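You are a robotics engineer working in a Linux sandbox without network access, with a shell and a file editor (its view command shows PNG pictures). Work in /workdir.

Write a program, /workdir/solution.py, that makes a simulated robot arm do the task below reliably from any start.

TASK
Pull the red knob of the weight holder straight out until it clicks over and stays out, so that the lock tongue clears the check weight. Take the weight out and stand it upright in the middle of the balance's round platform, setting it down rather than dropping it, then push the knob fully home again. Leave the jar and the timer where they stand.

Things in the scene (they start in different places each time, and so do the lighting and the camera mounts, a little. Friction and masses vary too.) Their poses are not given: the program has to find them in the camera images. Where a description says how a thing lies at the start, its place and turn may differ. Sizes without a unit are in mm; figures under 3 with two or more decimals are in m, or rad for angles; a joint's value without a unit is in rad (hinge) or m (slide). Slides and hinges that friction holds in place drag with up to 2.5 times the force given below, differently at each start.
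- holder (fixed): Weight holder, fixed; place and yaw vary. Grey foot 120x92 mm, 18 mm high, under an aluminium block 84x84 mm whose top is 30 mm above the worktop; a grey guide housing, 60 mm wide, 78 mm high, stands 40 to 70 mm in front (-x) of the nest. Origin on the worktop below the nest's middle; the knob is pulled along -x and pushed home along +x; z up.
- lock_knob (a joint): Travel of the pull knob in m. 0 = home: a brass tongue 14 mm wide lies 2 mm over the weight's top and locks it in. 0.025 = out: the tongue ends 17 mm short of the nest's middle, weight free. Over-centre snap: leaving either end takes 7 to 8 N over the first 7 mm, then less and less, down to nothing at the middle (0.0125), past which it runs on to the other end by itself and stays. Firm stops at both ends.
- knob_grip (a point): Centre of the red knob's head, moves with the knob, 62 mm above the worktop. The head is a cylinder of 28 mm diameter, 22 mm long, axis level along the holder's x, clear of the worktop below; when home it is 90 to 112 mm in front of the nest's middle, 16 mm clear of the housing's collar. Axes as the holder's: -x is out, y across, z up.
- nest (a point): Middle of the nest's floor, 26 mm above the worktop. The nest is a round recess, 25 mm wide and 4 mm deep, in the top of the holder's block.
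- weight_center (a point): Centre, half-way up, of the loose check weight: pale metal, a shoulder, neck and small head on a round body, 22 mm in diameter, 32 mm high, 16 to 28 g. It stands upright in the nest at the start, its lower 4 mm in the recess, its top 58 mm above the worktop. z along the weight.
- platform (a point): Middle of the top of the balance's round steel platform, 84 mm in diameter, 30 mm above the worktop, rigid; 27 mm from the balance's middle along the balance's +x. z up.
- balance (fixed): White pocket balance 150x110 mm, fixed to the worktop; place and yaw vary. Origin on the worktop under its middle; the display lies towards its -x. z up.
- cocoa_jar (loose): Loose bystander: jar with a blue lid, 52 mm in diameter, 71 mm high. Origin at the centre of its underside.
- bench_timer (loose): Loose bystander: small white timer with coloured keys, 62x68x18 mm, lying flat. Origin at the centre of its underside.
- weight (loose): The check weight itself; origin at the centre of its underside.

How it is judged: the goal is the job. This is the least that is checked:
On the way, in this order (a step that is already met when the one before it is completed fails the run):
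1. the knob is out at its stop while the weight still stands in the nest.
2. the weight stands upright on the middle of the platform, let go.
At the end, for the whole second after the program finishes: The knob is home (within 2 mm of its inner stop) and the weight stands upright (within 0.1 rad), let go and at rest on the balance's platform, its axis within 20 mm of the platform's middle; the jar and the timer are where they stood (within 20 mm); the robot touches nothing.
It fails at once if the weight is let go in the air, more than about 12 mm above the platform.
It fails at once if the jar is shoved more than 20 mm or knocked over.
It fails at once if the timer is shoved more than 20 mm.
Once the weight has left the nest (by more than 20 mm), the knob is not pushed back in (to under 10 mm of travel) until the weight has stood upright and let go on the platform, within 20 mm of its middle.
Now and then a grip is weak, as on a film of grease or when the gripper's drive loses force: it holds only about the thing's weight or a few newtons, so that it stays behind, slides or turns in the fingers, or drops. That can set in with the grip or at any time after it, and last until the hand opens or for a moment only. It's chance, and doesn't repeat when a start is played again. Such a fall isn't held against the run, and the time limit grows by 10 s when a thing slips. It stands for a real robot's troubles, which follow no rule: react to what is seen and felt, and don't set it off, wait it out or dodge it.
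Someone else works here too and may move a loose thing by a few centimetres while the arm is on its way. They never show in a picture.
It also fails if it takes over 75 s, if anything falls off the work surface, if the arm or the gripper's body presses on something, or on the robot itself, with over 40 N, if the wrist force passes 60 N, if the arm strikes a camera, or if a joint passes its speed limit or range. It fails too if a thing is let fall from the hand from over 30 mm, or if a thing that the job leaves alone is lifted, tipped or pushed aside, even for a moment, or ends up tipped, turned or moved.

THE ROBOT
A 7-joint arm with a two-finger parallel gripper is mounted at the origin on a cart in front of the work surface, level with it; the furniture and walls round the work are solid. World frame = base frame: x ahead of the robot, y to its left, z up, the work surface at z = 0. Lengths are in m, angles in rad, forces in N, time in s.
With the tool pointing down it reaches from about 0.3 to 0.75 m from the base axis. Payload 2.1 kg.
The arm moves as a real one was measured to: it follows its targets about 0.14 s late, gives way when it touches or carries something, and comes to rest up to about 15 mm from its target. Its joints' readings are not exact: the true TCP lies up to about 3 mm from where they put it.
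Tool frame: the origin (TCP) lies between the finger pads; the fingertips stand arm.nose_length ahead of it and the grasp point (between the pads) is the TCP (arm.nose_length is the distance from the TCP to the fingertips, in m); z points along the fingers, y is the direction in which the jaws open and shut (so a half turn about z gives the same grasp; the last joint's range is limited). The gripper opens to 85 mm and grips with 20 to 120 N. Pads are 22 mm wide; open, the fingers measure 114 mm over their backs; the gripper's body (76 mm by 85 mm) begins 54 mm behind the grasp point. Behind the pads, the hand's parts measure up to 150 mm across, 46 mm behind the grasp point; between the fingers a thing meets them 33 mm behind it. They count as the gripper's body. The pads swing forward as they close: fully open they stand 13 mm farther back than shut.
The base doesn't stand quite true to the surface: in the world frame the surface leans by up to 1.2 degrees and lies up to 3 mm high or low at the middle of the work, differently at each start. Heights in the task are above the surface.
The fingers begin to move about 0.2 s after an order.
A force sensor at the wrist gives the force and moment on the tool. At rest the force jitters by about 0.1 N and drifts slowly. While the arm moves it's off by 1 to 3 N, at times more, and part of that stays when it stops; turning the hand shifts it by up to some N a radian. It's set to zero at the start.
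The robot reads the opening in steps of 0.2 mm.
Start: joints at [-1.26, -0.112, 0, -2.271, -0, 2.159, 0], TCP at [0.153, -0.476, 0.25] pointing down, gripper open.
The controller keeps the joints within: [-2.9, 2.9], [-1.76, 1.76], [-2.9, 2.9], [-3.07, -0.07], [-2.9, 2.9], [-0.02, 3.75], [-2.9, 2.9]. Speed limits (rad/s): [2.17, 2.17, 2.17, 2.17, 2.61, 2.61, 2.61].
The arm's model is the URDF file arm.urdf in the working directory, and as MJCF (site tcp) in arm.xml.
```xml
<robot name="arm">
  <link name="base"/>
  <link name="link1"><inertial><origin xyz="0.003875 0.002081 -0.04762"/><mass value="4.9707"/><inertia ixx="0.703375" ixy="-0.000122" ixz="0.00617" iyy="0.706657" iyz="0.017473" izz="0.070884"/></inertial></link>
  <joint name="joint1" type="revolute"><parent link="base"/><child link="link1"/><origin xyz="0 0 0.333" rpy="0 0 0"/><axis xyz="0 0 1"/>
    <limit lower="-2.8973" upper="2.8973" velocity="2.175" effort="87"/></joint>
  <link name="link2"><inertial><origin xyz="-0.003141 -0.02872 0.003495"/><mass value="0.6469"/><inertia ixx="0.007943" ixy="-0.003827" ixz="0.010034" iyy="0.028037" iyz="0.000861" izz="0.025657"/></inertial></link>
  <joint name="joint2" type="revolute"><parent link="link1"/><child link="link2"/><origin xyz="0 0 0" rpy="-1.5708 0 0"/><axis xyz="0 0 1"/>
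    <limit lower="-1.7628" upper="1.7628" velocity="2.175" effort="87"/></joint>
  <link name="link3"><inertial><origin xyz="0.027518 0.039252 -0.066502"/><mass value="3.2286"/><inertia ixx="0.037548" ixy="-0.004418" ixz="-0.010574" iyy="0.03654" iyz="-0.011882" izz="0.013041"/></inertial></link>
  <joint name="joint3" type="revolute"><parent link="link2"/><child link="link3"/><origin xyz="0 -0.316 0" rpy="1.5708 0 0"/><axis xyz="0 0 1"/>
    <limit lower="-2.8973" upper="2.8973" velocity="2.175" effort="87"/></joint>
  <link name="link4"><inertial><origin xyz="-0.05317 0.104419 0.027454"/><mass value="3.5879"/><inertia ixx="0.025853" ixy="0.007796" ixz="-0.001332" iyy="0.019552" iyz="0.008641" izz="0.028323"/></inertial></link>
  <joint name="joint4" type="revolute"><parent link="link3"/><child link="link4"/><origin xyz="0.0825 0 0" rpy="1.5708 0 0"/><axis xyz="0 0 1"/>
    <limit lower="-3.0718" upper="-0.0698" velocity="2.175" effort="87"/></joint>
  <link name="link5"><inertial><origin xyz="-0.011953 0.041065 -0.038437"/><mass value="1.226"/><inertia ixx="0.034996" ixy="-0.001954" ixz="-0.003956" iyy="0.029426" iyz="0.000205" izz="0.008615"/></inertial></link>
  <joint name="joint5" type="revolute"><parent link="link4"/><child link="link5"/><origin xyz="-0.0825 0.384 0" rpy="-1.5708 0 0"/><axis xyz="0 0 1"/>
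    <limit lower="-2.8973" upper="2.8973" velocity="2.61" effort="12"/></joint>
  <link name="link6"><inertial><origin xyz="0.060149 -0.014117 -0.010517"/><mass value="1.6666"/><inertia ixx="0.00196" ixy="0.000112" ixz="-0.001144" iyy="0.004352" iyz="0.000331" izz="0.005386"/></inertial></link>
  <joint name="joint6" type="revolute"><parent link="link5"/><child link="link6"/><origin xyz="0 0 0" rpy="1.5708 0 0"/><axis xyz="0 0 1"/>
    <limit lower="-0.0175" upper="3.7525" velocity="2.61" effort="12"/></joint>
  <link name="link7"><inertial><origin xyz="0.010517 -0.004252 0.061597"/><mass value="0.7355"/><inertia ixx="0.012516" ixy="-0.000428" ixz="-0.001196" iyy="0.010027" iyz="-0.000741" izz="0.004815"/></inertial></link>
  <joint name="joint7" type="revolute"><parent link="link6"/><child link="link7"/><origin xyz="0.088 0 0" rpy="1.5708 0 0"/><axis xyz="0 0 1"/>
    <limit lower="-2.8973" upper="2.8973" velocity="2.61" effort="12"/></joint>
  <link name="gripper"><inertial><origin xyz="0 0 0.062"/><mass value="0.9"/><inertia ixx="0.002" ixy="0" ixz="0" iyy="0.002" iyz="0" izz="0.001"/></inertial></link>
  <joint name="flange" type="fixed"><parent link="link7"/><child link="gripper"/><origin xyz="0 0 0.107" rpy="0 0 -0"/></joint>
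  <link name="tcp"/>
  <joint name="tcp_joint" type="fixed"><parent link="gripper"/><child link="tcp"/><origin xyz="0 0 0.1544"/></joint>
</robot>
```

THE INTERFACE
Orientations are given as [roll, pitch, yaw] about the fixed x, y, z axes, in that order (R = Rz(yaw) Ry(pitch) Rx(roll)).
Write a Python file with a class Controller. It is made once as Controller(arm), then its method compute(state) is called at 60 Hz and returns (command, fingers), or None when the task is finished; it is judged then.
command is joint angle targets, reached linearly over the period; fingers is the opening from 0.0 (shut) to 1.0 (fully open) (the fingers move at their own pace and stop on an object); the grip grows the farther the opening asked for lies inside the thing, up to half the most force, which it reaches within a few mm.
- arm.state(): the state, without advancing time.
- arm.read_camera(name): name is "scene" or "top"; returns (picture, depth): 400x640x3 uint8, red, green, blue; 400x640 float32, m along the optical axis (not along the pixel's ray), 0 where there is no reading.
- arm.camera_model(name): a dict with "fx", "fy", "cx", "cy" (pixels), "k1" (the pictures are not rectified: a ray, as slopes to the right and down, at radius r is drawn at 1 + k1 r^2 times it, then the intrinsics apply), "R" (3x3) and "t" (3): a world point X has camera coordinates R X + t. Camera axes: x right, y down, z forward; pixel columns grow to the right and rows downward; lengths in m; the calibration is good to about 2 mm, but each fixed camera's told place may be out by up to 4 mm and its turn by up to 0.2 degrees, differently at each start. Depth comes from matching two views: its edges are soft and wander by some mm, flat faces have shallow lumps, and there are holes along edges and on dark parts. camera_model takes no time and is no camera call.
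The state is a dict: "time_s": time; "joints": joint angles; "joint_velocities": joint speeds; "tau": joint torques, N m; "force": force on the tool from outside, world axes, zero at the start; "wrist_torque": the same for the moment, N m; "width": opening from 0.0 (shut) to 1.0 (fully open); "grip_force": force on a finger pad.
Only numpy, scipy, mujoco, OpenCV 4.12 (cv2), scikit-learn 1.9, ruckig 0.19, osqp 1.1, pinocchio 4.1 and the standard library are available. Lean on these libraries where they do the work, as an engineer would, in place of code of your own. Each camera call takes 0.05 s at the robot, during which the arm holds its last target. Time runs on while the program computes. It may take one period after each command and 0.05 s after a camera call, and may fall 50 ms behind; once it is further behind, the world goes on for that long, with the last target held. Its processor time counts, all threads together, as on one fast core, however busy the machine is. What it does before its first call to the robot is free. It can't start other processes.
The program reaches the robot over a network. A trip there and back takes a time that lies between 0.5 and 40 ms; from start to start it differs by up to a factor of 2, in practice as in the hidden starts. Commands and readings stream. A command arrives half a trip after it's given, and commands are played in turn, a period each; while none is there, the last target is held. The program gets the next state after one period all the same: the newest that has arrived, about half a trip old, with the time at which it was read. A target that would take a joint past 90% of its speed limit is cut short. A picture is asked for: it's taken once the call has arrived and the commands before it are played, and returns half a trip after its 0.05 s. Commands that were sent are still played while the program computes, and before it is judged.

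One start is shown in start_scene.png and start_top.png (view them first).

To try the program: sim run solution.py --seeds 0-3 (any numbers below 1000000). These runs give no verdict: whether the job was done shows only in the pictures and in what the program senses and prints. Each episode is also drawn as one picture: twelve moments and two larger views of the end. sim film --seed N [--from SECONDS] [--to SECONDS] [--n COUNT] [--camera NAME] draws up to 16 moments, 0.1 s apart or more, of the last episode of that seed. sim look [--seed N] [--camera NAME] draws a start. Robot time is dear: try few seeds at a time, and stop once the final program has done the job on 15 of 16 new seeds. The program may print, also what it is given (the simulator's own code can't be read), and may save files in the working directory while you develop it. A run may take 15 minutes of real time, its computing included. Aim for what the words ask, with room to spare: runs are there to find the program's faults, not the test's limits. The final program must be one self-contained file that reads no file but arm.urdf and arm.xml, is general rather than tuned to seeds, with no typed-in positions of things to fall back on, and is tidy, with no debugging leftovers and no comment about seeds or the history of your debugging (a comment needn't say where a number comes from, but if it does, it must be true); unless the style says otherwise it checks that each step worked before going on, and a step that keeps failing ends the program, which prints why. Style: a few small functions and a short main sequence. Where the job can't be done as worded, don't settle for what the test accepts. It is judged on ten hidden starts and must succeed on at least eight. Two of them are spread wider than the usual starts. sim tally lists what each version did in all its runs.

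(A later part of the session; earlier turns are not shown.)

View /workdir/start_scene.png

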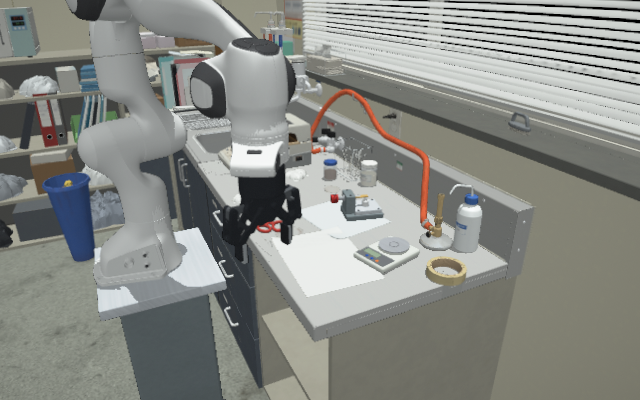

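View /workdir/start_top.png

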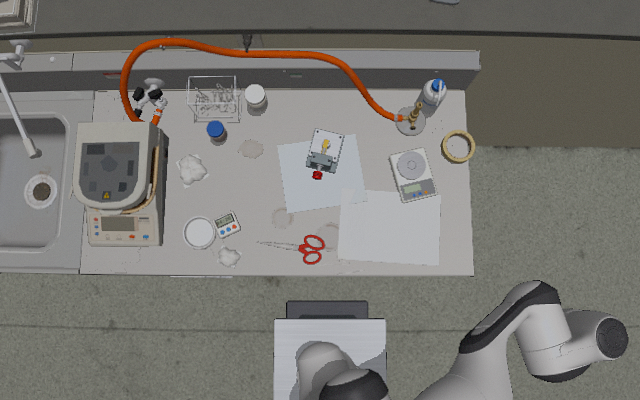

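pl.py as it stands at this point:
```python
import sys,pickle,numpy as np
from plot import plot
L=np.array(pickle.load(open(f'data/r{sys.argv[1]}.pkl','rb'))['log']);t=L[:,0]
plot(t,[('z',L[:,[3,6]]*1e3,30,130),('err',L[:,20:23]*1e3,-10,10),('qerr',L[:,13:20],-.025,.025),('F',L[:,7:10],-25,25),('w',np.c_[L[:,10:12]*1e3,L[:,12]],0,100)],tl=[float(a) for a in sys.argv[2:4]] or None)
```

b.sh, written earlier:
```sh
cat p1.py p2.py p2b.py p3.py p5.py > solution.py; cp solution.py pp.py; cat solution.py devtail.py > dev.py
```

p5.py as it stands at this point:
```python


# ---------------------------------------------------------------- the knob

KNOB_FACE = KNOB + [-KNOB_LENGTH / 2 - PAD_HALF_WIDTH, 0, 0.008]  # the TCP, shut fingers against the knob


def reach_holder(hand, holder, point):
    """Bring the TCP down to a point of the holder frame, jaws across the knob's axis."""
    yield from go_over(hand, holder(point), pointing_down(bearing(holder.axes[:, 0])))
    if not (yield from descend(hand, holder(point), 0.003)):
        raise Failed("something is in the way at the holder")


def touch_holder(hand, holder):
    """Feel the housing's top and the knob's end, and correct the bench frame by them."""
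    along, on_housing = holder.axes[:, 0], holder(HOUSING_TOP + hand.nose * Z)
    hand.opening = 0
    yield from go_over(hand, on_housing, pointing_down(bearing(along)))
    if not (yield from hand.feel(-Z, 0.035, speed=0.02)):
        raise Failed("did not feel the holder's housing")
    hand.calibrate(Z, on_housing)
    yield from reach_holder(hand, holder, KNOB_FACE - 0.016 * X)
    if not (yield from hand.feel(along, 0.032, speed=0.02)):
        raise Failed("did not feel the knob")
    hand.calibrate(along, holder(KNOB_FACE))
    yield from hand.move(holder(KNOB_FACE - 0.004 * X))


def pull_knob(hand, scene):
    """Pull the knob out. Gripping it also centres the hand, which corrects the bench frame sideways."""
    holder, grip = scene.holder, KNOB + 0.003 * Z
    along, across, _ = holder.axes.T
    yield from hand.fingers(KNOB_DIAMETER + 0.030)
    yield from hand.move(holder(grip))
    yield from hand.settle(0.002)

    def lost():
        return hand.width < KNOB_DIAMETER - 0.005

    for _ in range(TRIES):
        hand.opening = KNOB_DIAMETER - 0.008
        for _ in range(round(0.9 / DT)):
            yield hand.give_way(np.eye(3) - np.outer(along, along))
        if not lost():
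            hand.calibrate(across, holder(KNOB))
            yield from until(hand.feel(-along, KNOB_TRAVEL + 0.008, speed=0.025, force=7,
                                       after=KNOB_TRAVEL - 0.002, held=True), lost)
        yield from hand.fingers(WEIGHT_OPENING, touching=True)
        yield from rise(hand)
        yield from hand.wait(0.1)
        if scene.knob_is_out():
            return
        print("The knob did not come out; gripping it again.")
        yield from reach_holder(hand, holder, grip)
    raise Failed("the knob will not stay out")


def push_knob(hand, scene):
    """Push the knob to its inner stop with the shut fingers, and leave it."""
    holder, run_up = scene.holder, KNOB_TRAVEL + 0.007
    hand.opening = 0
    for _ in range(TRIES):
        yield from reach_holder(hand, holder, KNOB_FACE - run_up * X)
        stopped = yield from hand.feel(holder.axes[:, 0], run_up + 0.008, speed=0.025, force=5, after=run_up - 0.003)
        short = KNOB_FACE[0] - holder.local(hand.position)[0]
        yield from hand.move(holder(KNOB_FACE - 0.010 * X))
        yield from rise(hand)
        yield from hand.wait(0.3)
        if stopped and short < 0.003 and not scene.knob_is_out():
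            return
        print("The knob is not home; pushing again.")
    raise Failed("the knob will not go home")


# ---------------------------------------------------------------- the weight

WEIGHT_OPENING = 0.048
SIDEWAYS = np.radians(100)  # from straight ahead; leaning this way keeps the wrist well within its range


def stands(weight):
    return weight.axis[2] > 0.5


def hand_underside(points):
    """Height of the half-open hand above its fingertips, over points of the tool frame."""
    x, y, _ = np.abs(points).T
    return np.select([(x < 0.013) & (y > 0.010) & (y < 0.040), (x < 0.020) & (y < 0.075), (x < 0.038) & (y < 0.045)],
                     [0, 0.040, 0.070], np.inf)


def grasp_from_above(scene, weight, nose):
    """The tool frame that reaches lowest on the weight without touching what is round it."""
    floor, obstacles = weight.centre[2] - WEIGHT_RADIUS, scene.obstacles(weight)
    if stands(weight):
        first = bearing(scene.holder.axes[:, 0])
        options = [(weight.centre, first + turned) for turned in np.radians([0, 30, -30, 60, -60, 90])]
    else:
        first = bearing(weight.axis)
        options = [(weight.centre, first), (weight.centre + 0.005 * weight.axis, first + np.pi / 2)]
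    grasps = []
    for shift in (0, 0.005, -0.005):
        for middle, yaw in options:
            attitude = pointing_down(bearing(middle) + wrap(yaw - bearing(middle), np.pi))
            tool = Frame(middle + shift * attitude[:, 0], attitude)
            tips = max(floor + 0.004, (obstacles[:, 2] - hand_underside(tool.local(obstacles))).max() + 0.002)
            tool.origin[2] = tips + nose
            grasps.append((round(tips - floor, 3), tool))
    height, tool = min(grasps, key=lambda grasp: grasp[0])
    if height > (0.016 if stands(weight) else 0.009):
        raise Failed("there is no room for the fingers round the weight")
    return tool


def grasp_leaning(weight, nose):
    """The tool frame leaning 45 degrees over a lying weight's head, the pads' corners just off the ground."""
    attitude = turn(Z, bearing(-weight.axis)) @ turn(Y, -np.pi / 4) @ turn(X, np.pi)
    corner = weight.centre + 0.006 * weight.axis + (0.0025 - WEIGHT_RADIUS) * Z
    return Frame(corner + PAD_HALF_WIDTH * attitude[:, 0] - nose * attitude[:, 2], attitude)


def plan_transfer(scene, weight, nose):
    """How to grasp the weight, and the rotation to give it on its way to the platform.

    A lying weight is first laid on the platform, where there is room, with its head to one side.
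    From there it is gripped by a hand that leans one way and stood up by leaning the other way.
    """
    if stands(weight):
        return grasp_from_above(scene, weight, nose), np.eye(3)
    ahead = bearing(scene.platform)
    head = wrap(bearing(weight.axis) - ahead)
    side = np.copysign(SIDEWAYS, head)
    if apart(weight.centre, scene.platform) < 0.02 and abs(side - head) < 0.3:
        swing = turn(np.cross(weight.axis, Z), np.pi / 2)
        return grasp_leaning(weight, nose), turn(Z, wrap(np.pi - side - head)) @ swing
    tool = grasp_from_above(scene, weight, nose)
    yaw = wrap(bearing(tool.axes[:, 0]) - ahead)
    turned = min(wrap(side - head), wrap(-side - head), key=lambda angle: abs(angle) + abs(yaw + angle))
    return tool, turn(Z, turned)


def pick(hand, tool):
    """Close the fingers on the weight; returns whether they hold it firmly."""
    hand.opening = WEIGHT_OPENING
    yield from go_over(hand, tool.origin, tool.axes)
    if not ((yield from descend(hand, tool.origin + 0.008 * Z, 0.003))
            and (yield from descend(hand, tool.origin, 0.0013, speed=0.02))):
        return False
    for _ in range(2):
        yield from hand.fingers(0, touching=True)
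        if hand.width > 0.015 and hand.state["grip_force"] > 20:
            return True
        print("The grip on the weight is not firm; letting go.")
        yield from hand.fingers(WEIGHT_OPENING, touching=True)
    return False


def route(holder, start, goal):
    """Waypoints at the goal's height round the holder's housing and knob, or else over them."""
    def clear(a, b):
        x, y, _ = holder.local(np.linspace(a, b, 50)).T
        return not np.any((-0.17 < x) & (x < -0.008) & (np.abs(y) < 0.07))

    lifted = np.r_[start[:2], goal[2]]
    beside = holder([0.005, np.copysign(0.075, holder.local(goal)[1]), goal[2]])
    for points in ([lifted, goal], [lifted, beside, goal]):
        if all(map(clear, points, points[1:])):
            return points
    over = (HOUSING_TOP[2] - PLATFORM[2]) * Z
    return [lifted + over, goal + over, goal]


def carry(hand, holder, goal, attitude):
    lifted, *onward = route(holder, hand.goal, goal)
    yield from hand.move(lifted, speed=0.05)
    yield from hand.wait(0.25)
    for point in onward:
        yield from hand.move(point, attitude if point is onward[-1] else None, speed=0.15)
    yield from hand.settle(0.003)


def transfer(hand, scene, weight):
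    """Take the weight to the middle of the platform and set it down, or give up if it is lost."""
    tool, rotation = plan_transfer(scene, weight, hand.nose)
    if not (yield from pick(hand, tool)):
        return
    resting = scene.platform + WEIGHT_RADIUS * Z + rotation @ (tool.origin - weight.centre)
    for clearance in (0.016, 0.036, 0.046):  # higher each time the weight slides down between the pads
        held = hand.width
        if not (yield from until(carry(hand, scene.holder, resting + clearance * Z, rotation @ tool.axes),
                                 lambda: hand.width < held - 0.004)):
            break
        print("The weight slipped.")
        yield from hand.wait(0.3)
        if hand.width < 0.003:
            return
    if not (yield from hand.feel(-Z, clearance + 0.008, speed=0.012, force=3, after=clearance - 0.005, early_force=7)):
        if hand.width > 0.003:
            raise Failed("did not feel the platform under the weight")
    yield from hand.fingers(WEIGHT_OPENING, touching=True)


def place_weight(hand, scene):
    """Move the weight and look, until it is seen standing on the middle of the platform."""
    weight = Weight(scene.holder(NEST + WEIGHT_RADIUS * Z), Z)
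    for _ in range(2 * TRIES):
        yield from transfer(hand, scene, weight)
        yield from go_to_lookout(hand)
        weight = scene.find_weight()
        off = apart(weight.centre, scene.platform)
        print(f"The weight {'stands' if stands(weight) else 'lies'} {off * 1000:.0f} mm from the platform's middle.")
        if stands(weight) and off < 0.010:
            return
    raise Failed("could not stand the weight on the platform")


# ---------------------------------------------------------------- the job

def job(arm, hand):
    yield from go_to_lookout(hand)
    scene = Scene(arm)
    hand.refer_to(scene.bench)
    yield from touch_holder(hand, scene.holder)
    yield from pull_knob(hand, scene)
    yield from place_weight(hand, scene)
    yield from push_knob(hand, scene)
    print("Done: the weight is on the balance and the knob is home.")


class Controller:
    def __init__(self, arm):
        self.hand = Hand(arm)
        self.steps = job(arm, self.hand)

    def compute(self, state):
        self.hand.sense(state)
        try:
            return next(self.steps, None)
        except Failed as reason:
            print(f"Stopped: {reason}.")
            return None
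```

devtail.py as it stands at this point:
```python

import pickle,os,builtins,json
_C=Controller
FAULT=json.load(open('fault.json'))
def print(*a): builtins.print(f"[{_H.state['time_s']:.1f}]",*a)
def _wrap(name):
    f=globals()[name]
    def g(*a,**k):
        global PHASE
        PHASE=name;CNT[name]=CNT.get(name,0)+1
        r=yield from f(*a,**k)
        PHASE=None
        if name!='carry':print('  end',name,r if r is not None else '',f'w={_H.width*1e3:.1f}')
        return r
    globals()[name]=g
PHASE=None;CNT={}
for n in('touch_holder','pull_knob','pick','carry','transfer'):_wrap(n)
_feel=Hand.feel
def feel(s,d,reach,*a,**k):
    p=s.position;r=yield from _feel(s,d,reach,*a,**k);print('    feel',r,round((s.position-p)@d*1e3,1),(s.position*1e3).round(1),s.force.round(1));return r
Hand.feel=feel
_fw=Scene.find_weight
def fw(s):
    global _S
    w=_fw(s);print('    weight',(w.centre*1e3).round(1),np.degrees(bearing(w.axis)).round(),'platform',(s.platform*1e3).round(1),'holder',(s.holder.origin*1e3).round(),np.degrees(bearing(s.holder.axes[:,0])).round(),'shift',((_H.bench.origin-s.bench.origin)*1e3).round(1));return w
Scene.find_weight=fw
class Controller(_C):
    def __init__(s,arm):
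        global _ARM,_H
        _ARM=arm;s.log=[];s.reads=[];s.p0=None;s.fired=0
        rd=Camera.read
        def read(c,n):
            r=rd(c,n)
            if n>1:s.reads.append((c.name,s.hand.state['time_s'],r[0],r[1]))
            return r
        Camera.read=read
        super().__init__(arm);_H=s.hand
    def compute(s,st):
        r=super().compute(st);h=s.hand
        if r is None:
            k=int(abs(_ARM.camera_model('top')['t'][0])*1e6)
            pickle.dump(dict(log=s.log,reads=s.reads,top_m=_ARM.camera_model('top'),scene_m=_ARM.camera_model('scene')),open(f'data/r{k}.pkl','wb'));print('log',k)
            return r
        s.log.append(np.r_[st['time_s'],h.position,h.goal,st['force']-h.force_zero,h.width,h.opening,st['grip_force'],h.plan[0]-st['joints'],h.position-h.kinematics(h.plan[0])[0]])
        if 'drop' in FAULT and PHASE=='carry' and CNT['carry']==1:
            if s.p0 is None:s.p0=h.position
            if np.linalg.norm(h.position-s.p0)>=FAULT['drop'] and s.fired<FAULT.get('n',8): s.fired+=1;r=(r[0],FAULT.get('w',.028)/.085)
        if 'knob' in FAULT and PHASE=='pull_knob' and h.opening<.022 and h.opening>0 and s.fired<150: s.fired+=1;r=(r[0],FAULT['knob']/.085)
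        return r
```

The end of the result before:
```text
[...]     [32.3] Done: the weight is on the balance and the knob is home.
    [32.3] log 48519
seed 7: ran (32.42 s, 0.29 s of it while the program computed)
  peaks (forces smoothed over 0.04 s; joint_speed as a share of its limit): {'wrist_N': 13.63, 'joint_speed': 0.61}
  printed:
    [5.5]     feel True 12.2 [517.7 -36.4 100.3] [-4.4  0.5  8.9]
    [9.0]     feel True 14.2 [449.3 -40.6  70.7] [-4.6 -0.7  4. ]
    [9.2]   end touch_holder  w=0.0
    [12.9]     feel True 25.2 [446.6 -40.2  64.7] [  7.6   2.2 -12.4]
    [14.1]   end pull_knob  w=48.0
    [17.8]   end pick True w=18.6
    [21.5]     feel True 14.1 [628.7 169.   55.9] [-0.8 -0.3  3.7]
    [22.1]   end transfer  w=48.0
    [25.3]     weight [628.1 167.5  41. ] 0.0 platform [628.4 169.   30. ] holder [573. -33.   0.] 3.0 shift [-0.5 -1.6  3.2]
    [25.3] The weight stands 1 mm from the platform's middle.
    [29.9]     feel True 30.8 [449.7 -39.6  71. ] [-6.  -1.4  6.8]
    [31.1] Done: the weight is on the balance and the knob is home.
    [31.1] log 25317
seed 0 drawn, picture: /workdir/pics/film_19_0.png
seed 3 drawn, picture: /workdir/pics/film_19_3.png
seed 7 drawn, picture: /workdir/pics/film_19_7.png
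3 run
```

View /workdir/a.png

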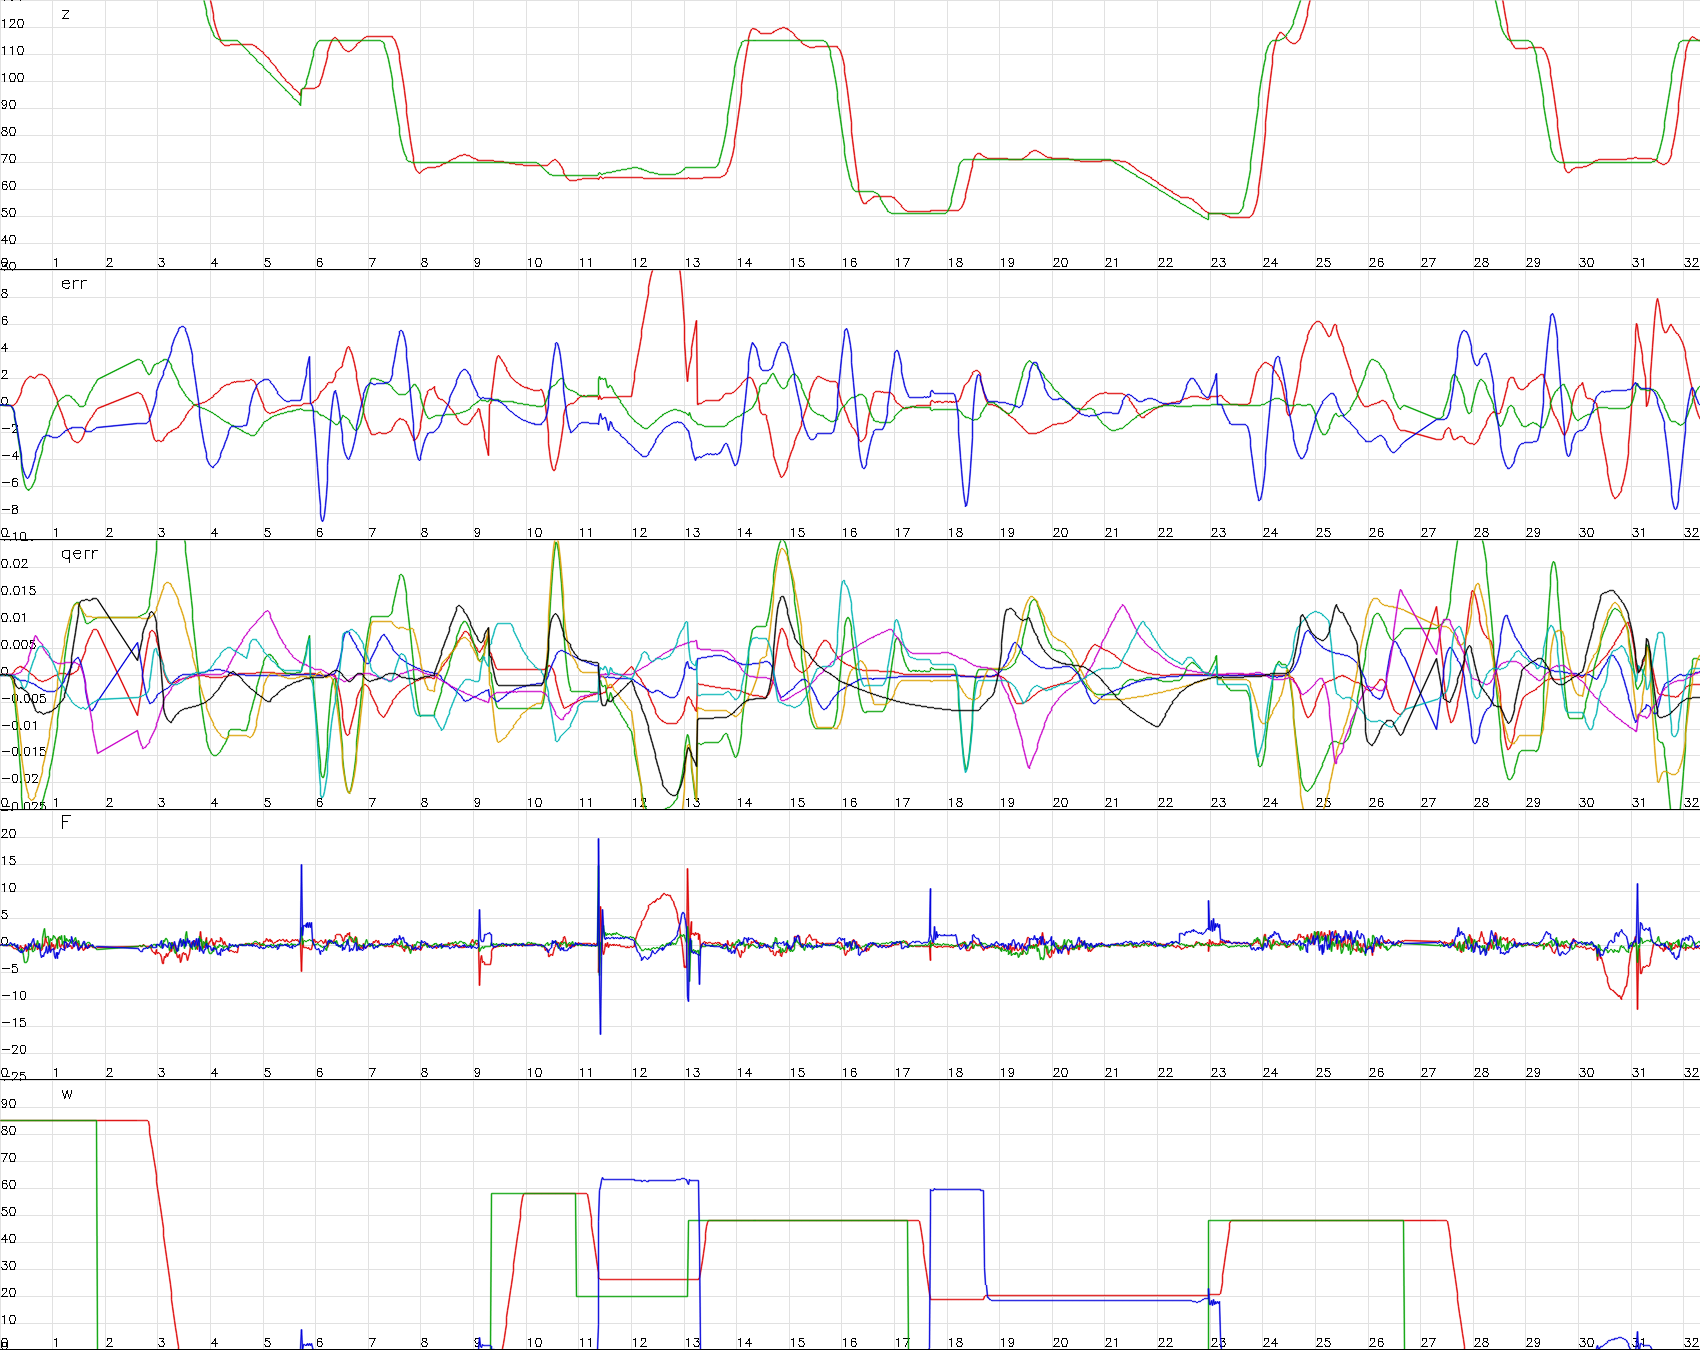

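```bash
cd /workdir; echo '{"drop":0.075,"n":30}' > fault.json; sim run dev.py --seeds 4; echo '{"drop":0.004,"n":40,"knob":0.027}' > fault.json; sim run dev.py --seeds 1;  echo '{"drop":0.04,"n":12}' > fault.json; sim run dev.py --seeds 2
```

```text
seed 4: ran (62.63 s, 0.5 s of it while the program computed)
  peaks (forces smoothed over 0.04 s; joint_speed as a share of its limit): {'wrist_N': 10.21, 'joint_speed': 0.65}
  printed:
    [6.0]     feel True 10.2 [555.6 128.8 102. ] [-4.2 -1.4 16.5]
    [9.9]     feel True 20.2 [494.3 128.5  70.4] [-4.3 -1.   2.4]
    [10.1]   end touch_holder  w=-0.0
    [14.1]     feel True 25.5 [484.7 127.3  64.5] [ 7.1  1.  -1.1]
    [15.3]   end pull_knob  w=48.0
    [18.9]   end pick True w=18.8
    [21.2] The weight slipped.
    [21.5]   end transfer  w=0.0
    [24.4]     weight [689.6  12.4  11. ] 90.0 platform [651.8 -87.   30. ] holder [612. 131.   0.] 1.0 shift [ 5.6 -1.1  4.9]
    [24.4] The weight lies 106 mm from the platform's middle.
    [29.9]   end pick True w=19.0
    [33.8]     feel True 17.1 [651.4 -86.3  52.5] [-0.4  0.5  4.1]
    [34.4]   end transfer  w=48.0
    [38.0]     weight [651.6 -84.9  41. ] 95.0 platform [651.8 -87.   30. ] holder [612. 131.   0.] 1.0 shift [ 5.6 -1.1  4.9]
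    [38.0] The weight lies 2 mm from the platform's middle.
    [46.4]   end pick True w=18.4
    [51.2]     feel True 14.7 [648.2 -98.9  52.3] [-0.3 -0.1  3.1]
    [51.8]   end transfer  w=48.0
    [54.8]     weight [651.5 -86.1  41. ] 0.0 platform [651.8 -87.   30. ] holder [612. 131.   0.] 1.0 shift [ 5.6 -1.1  4.9]
    [54.8] The weight stands 1 mm from the platform's middle.
    [60.1]     feel True 29.8 [488.7 128.   70.3] [-5.2 -1.   4.6]
    [61.3] Done: the weight is on the balance and the knob is home.
    [61.3] log 46774
seed 4 drawn, picture: /workdir/pics/film_20_4.png
1 run
seed 1: ran (33.71 s, 0.3 s of it while the program computed)
  peaks (forces smoothed over 0.04 s; joint_speed as a share of its limit): {'wrist_N': 13.07, 'joint_speed': 0.63}
  printed:
    [5.7]     feel True 19.0 [ 474.6 -282.4   94.6] [-2.9  1.4  7.1]
    [9.1]     feel True 14.3 [ 416.9 -318.7   72. ] [-3.4 -2.3  0.9]
    [9.3]   end touch_holder  w=-0.0
    [12.9]     feel True 25.8 [ 415.5 -320.2   65.8] [ 6.6  3.9 -4.1]
    [14.1]   end pull_knob  w=48.0
    [17.8]   end pick True w=18.6
    [22.4]     feel True 14.8 [618.4  76.6  55.8] [-0.5  0.2  3.3]
    [23.0]   end transfer  w=48.0
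    [26.1]     weight [616.8  75.   41. ] 0.0 platform [618.2  76.7  30. ] holder [ 521. -252.    0.] 33.0 shift [ 3.9 -7.5 -2.5]
    [26.1] The weight stands 2 mm from the platform's middle.
    [31.1]     feel True 31.7 [ 417.6 -317.7   72.6] [-6.5 -7.   1.2]
    [32.3] Done: the weight is on the balance and the knob is home.
    [32.3] log 42860
seed 1 drawn, picture: /workdir/pics/film_21_1.png
1 run
seed 2: ran (62.57 s, 0.53 s of it while the program computed)
  peaks (forces smoothed over 0.04 s; joint_speed as a share of its limit): {'wrist_N': 11.74, 'joint_speed': 0.64}
  printed:
    [6.2]     feel True 19.9 [481.5 215.   92.3] [-3.4 -1.8  7.5]
    [9.6]     feel True 14.4 [413.4 226.4  71.1] [-4.2  1.1  5.2]
    [9.8]   end touch_holder  w=0.0
    [13.5]     feel True 25.3 [411.3 226.1  63.8] [ 10.1  -4.1 -10.9]
    [14.7]   end pull_knob  w=48.0
    [18.4] The grip on the weight is not firm; letting go.
    [19.6]   end pick True w=18.8
    [21.4] The weight slipped.
    [21.7]   end transfer  w=0.0
    [24.5]     weight [547.3  60.2  11. ] -90.0 platform [552.5 -69.9  30. ] holder [536. 206.   0.] -9.0 shift [-0.9 -0.4 -4.7]
    [24.5] The weight lies 130 mm from the platform's middle.
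    [30.0]   end pick True w=18.8
    [33.9]     feel True 15.2 [552.6 -69.8  53.6] [-1.7 -0.2  4. ]
    [34.4]   end transfer  w=48.0
    [37.5]     weight [551.1 -68.7  41. ] -100.0 platform [552.5 -69.9  30. ] holder [536. 206.   0.] -9.0 shift [-0.9 -0.4 -4.7]
    [37.5] The weight lies 2 mm from the platform's middle.
    [45.4]   end pick True w=18.4
    [51.1]     feel True 17.5 [552.2 -57.5  50.8] [-0.5  0.5  3.3]
    [51.7]   end transfer  w=48.0
    [54.5]     weight [553.1 -71.7  41. ] 0.0 platform [552.5 -69.9  30. ] holder [536. 206.   0.] -9.0 shift [-0.9 -0.4 -4.7]
    [54.5] The weight stands 2 mm from the platform's middle.
    [60.0]     feel True 29.9 [414.4 226.2  73. ] [-5.8  0.5  4.7]
    [61.2] Done: the weight is on the balance and the knob is home.
    [61.2] log 55605
seed 2 drawn, picture: /workdir/pics/film_22_2.png
1 run
```

```bash
cd /workdir; sim film --seed 4 --from 26 --to 54 --n 16; python3 pl.py 46774 24 56
```

View /workdir/a.png

```text
picture: /workdir/pics/part_0_4.png
```

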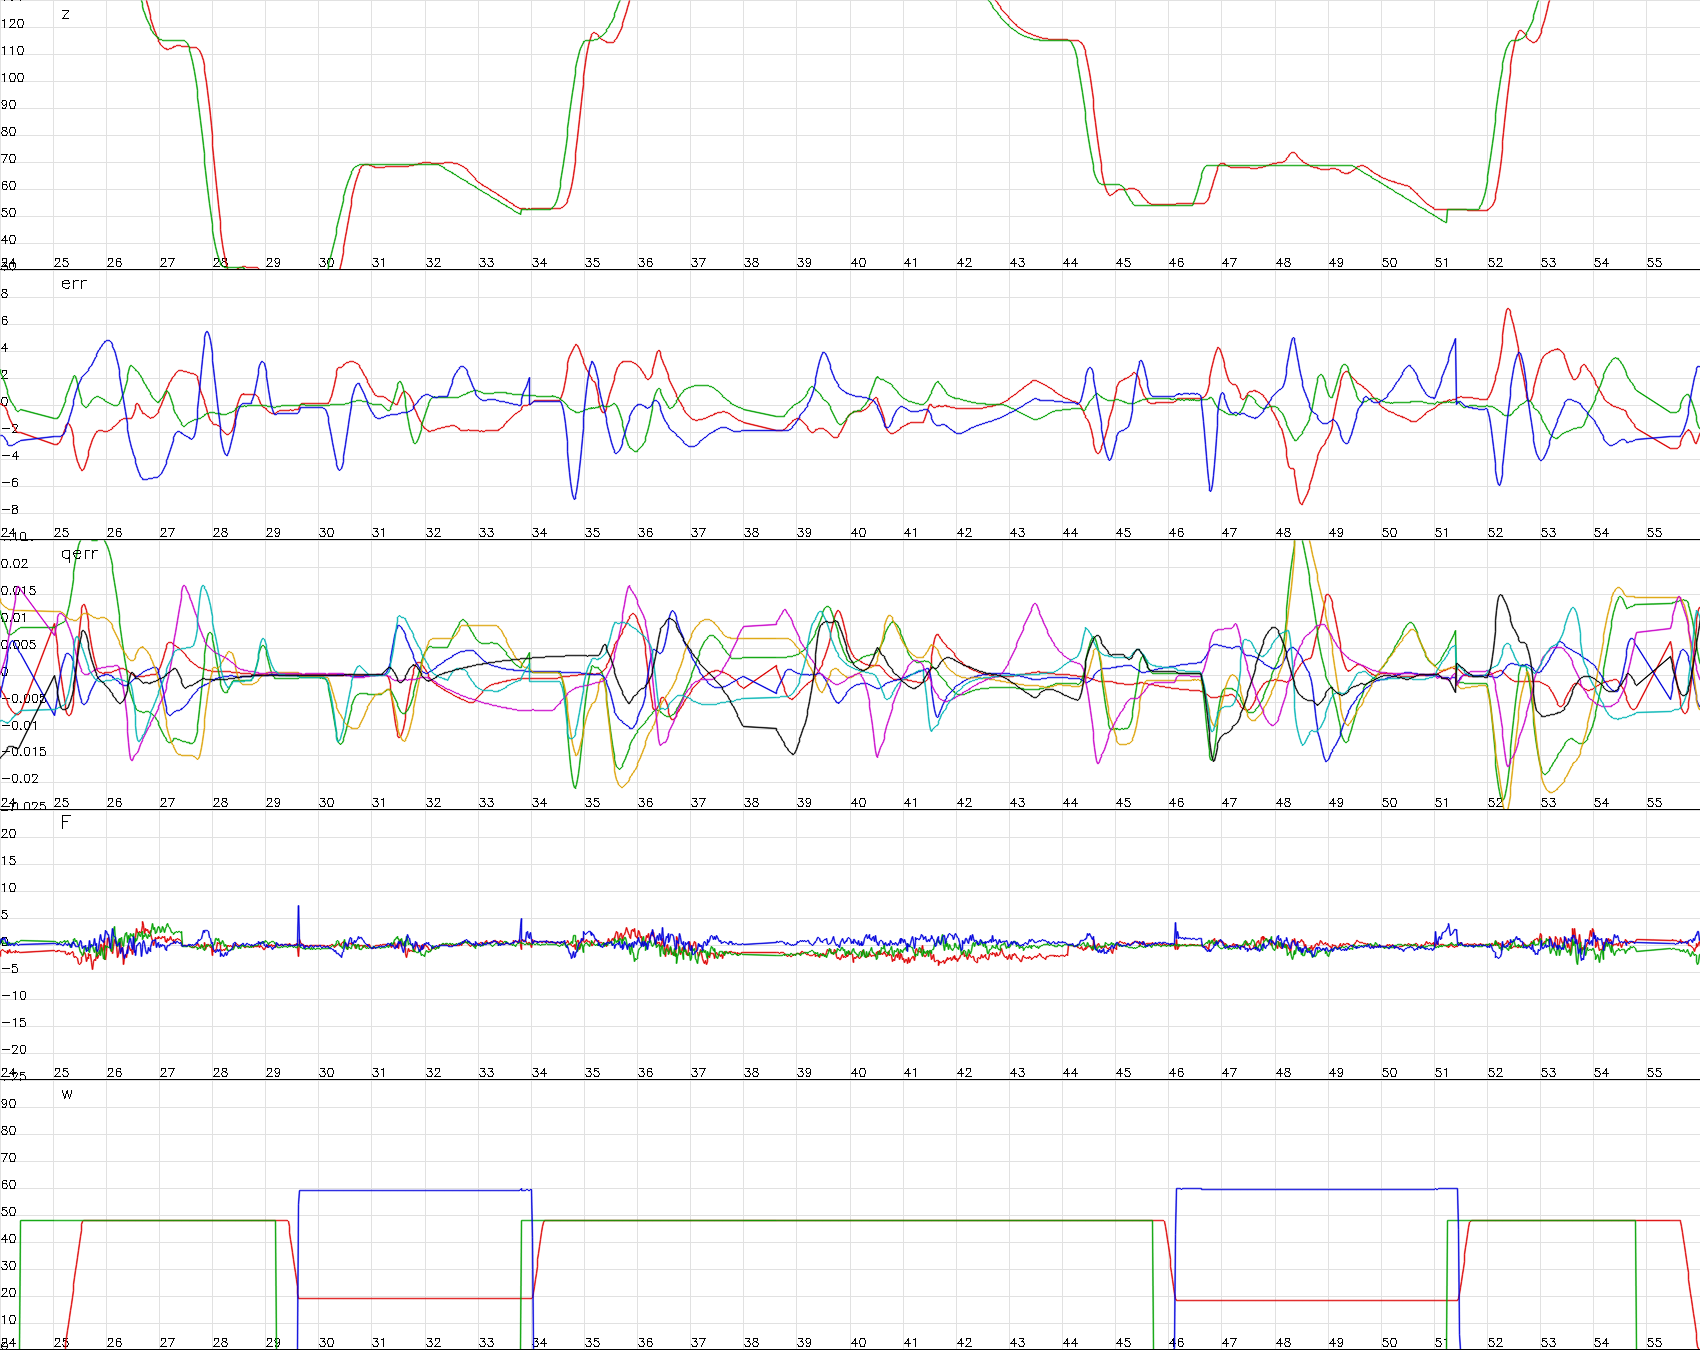

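View /workdir/pics/part_0_4.png

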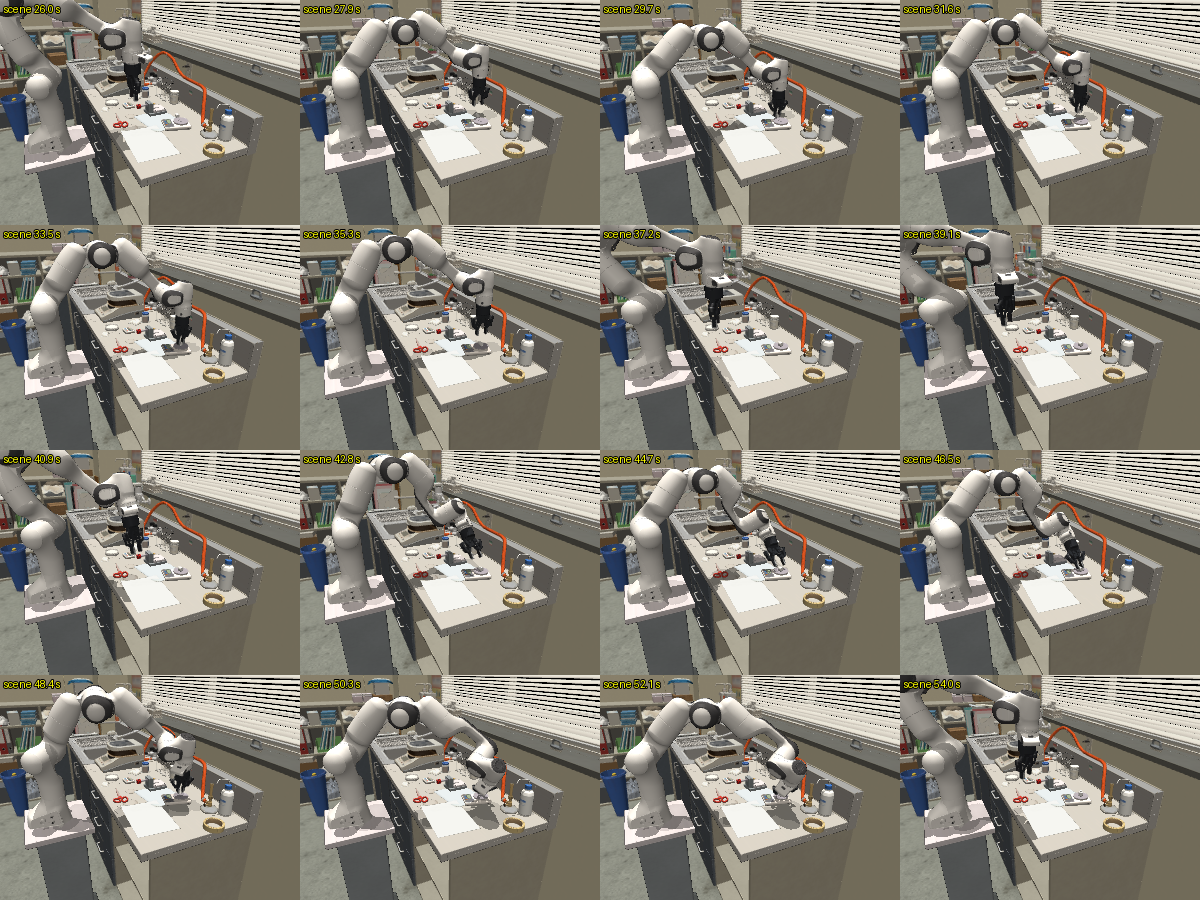

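```bash
cd /workdir; sed -i 's/else None, speed=0.15)/else None, speed=0.1)/' p5.py
sed -i "s/s.fired<150: s.fired+=1/s.kf<150: s.kf+=1/; s/s.fired=0/s.fired=0;s.kf=0/; s/np.linalg.norm(h.position-s.p0)>=FAULT\['drop'\]/(np.linalg.norm(h.position-s.p0)>=FAULT['drop'])/" devtail.py; sh b.sh
echo '{"drop":0.0,"n":50,"knob":0.034}' > fault.json; sim run dev.py --seeds 1; echo '{"drop":0.021,"n":40}' > fault.json; sim run dev.py --seeds 8;  echo '{"drop":0.12,"n":40}' > fault.json; sim run dev.py --seeds 7
```

```text
seed 1: ran (41.93 s, 0.25 s of it while the program computed)
  peaks (forces smoothed over 0.04 s; joint_speed as a share of its limit): {'wrist_N': 12.17, 'joint_speed': 0.63}
  printed:
    [5.7]     feel True 19.0 [ 474.6 -282.4   94.6] [-2.7  1.1  6.8]
    [9.1]     feel True 14.3 [ 416.8 -318.7   72. ] [-3.6 -2.   0.6]
    [9.3]   end touch_holder  w=-0.0
    [13.3]     feel False 33.1 [ 411.5 -327.9   63.4] [0.5 0.6 0.4]
    [14.4] The knob did not come out; gripping it again.
    [18.4]     feel True 25.7 [ 415.4 -320.2   63.8] [ 7.1  4.9 -4.1]
    [19.6]   end pull_knob  w=48.0
    [23.3]   end pick True w=18.6
    [24.4] The weight slipped.
    [30.8]     feel True 15.3 [619.7  76.6  75.6] [-1.3  0.1  7. ]
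    [31.4]   end transfer  w=48.0
    [34.4]     weight [616.6  73.5  41. ] 0.0 platform [618.1  76.6  30. ] holder [ 521. -252.    0.] 33.0 shift [ 3.9 -7.5 -2.5]
    [34.4] The weight stands 4 mm from the platform's middle.
    [39.4]     feel True 31.8 [ 417.6 -317.7   72.6] [-8.1 -6.3  1. ]
    [40.6] Done: the weight is on the balance and the knob is home.
    [40.6] log 42860
seed 1 drawn, picture: /workdir/pics/film_23_1.png
1 run
seed 8: ran (37.45 s, 0.31 s of it while the program computed)
  peaks (forces smoothed over 0.04 s; joint_speed as a share of its limit): {'wrist_N': 11.6, 'joint_speed': 0.62}
  printed:
    [6.0]     feel True 16.7 [500.1 182.6  95.7] [-3.9 -2.2  8.1]
    [9.9]     feel True 18.0 [437.2 167.4  70.3] [-4.1 -1.4  2.4]
    [10.1]   end touch_holder  w=0.0
    [13.8]     feel True 25.2 [430.6 165.1  65. ] [  8.5   1.9 -12.3]
    [15.1]   end pull_knob  w=48.0
    [18.8]   end pick True w=18.6
    [19.8] The weight slipped.
    [26.1]     feel True 14.6 [ 629.1 -136.7   76.3] [-1.4  0.4  7.4]
    [26.7]   end transfer  w=48.0
    [29.6]     weight [ 627.5 -135.8   41. ] 0.0 platform [ 627.8 -136.6   30. ] holder [553. 196.   0.] 14.0 shift [ 3.3  0.8 -1.4]
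    [29.6] The weight stands 1 mm from the platform's middle.
    [34.9]     feel True 29.3 [434.  165.7  71.7] [-5.8 -1.3  4.8]
    [36.1] Done: the weight is on the balance and the knob is home.
    [36.1] log 45309
seed 8 drawn, picture: /workdir/pics/film_24_8.png
1 run
seed 7: ran (35.15 s, 0.29 s of it while the program computed)
  peaks (forces smoothed over 0.04 s; joint_speed as a share of its limit): {'wrist_N': 13.63, 'joint_speed': 0.6}
  printed:
    [5.5]     feel True 12.2 [517.7 -36.4 100.3] [-4.4  0.5  8.9]
    [9.0]     feel True 14.2 [449.3 -40.6  70.7] [-4.6 -0.7  4. ]
    [9.2]   end touch_holder  w=0.0
    [12.9]     feel True 25.2 [446.6 -40.2  64.7] [  7.6   2.2 -12.4]
    [14.1]   end pull_knob  w=48.0
    [17.8]   end pick True w=18.6
    [20.7] The weight slipped.
    [24.3]     feel True 20.3 [628.5 169.   70.5] [-1.9 -0.5  7.1]
    [24.9]   end transfer  w=48.0
    [28.0]     weight [621.8 168.7  41. ] 0.0 platform [628.4 169.   30. ] holder [573. -33.   0.] 3.0 shift [-0.5 -1.6  3.2]
    [28.0] The weight stands 7 mm from the platform's middle.
    [32.6]     feel True 31.0 [449.9 -39.5  71.3] [-5.2 -1.   6.1]
    [33.8] Done: the weight is on the balance and the knob is home.
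    [33.8] log 25317
seed 7 drawn, picture: /workdir/pics/film_25_7.png
1 run
```

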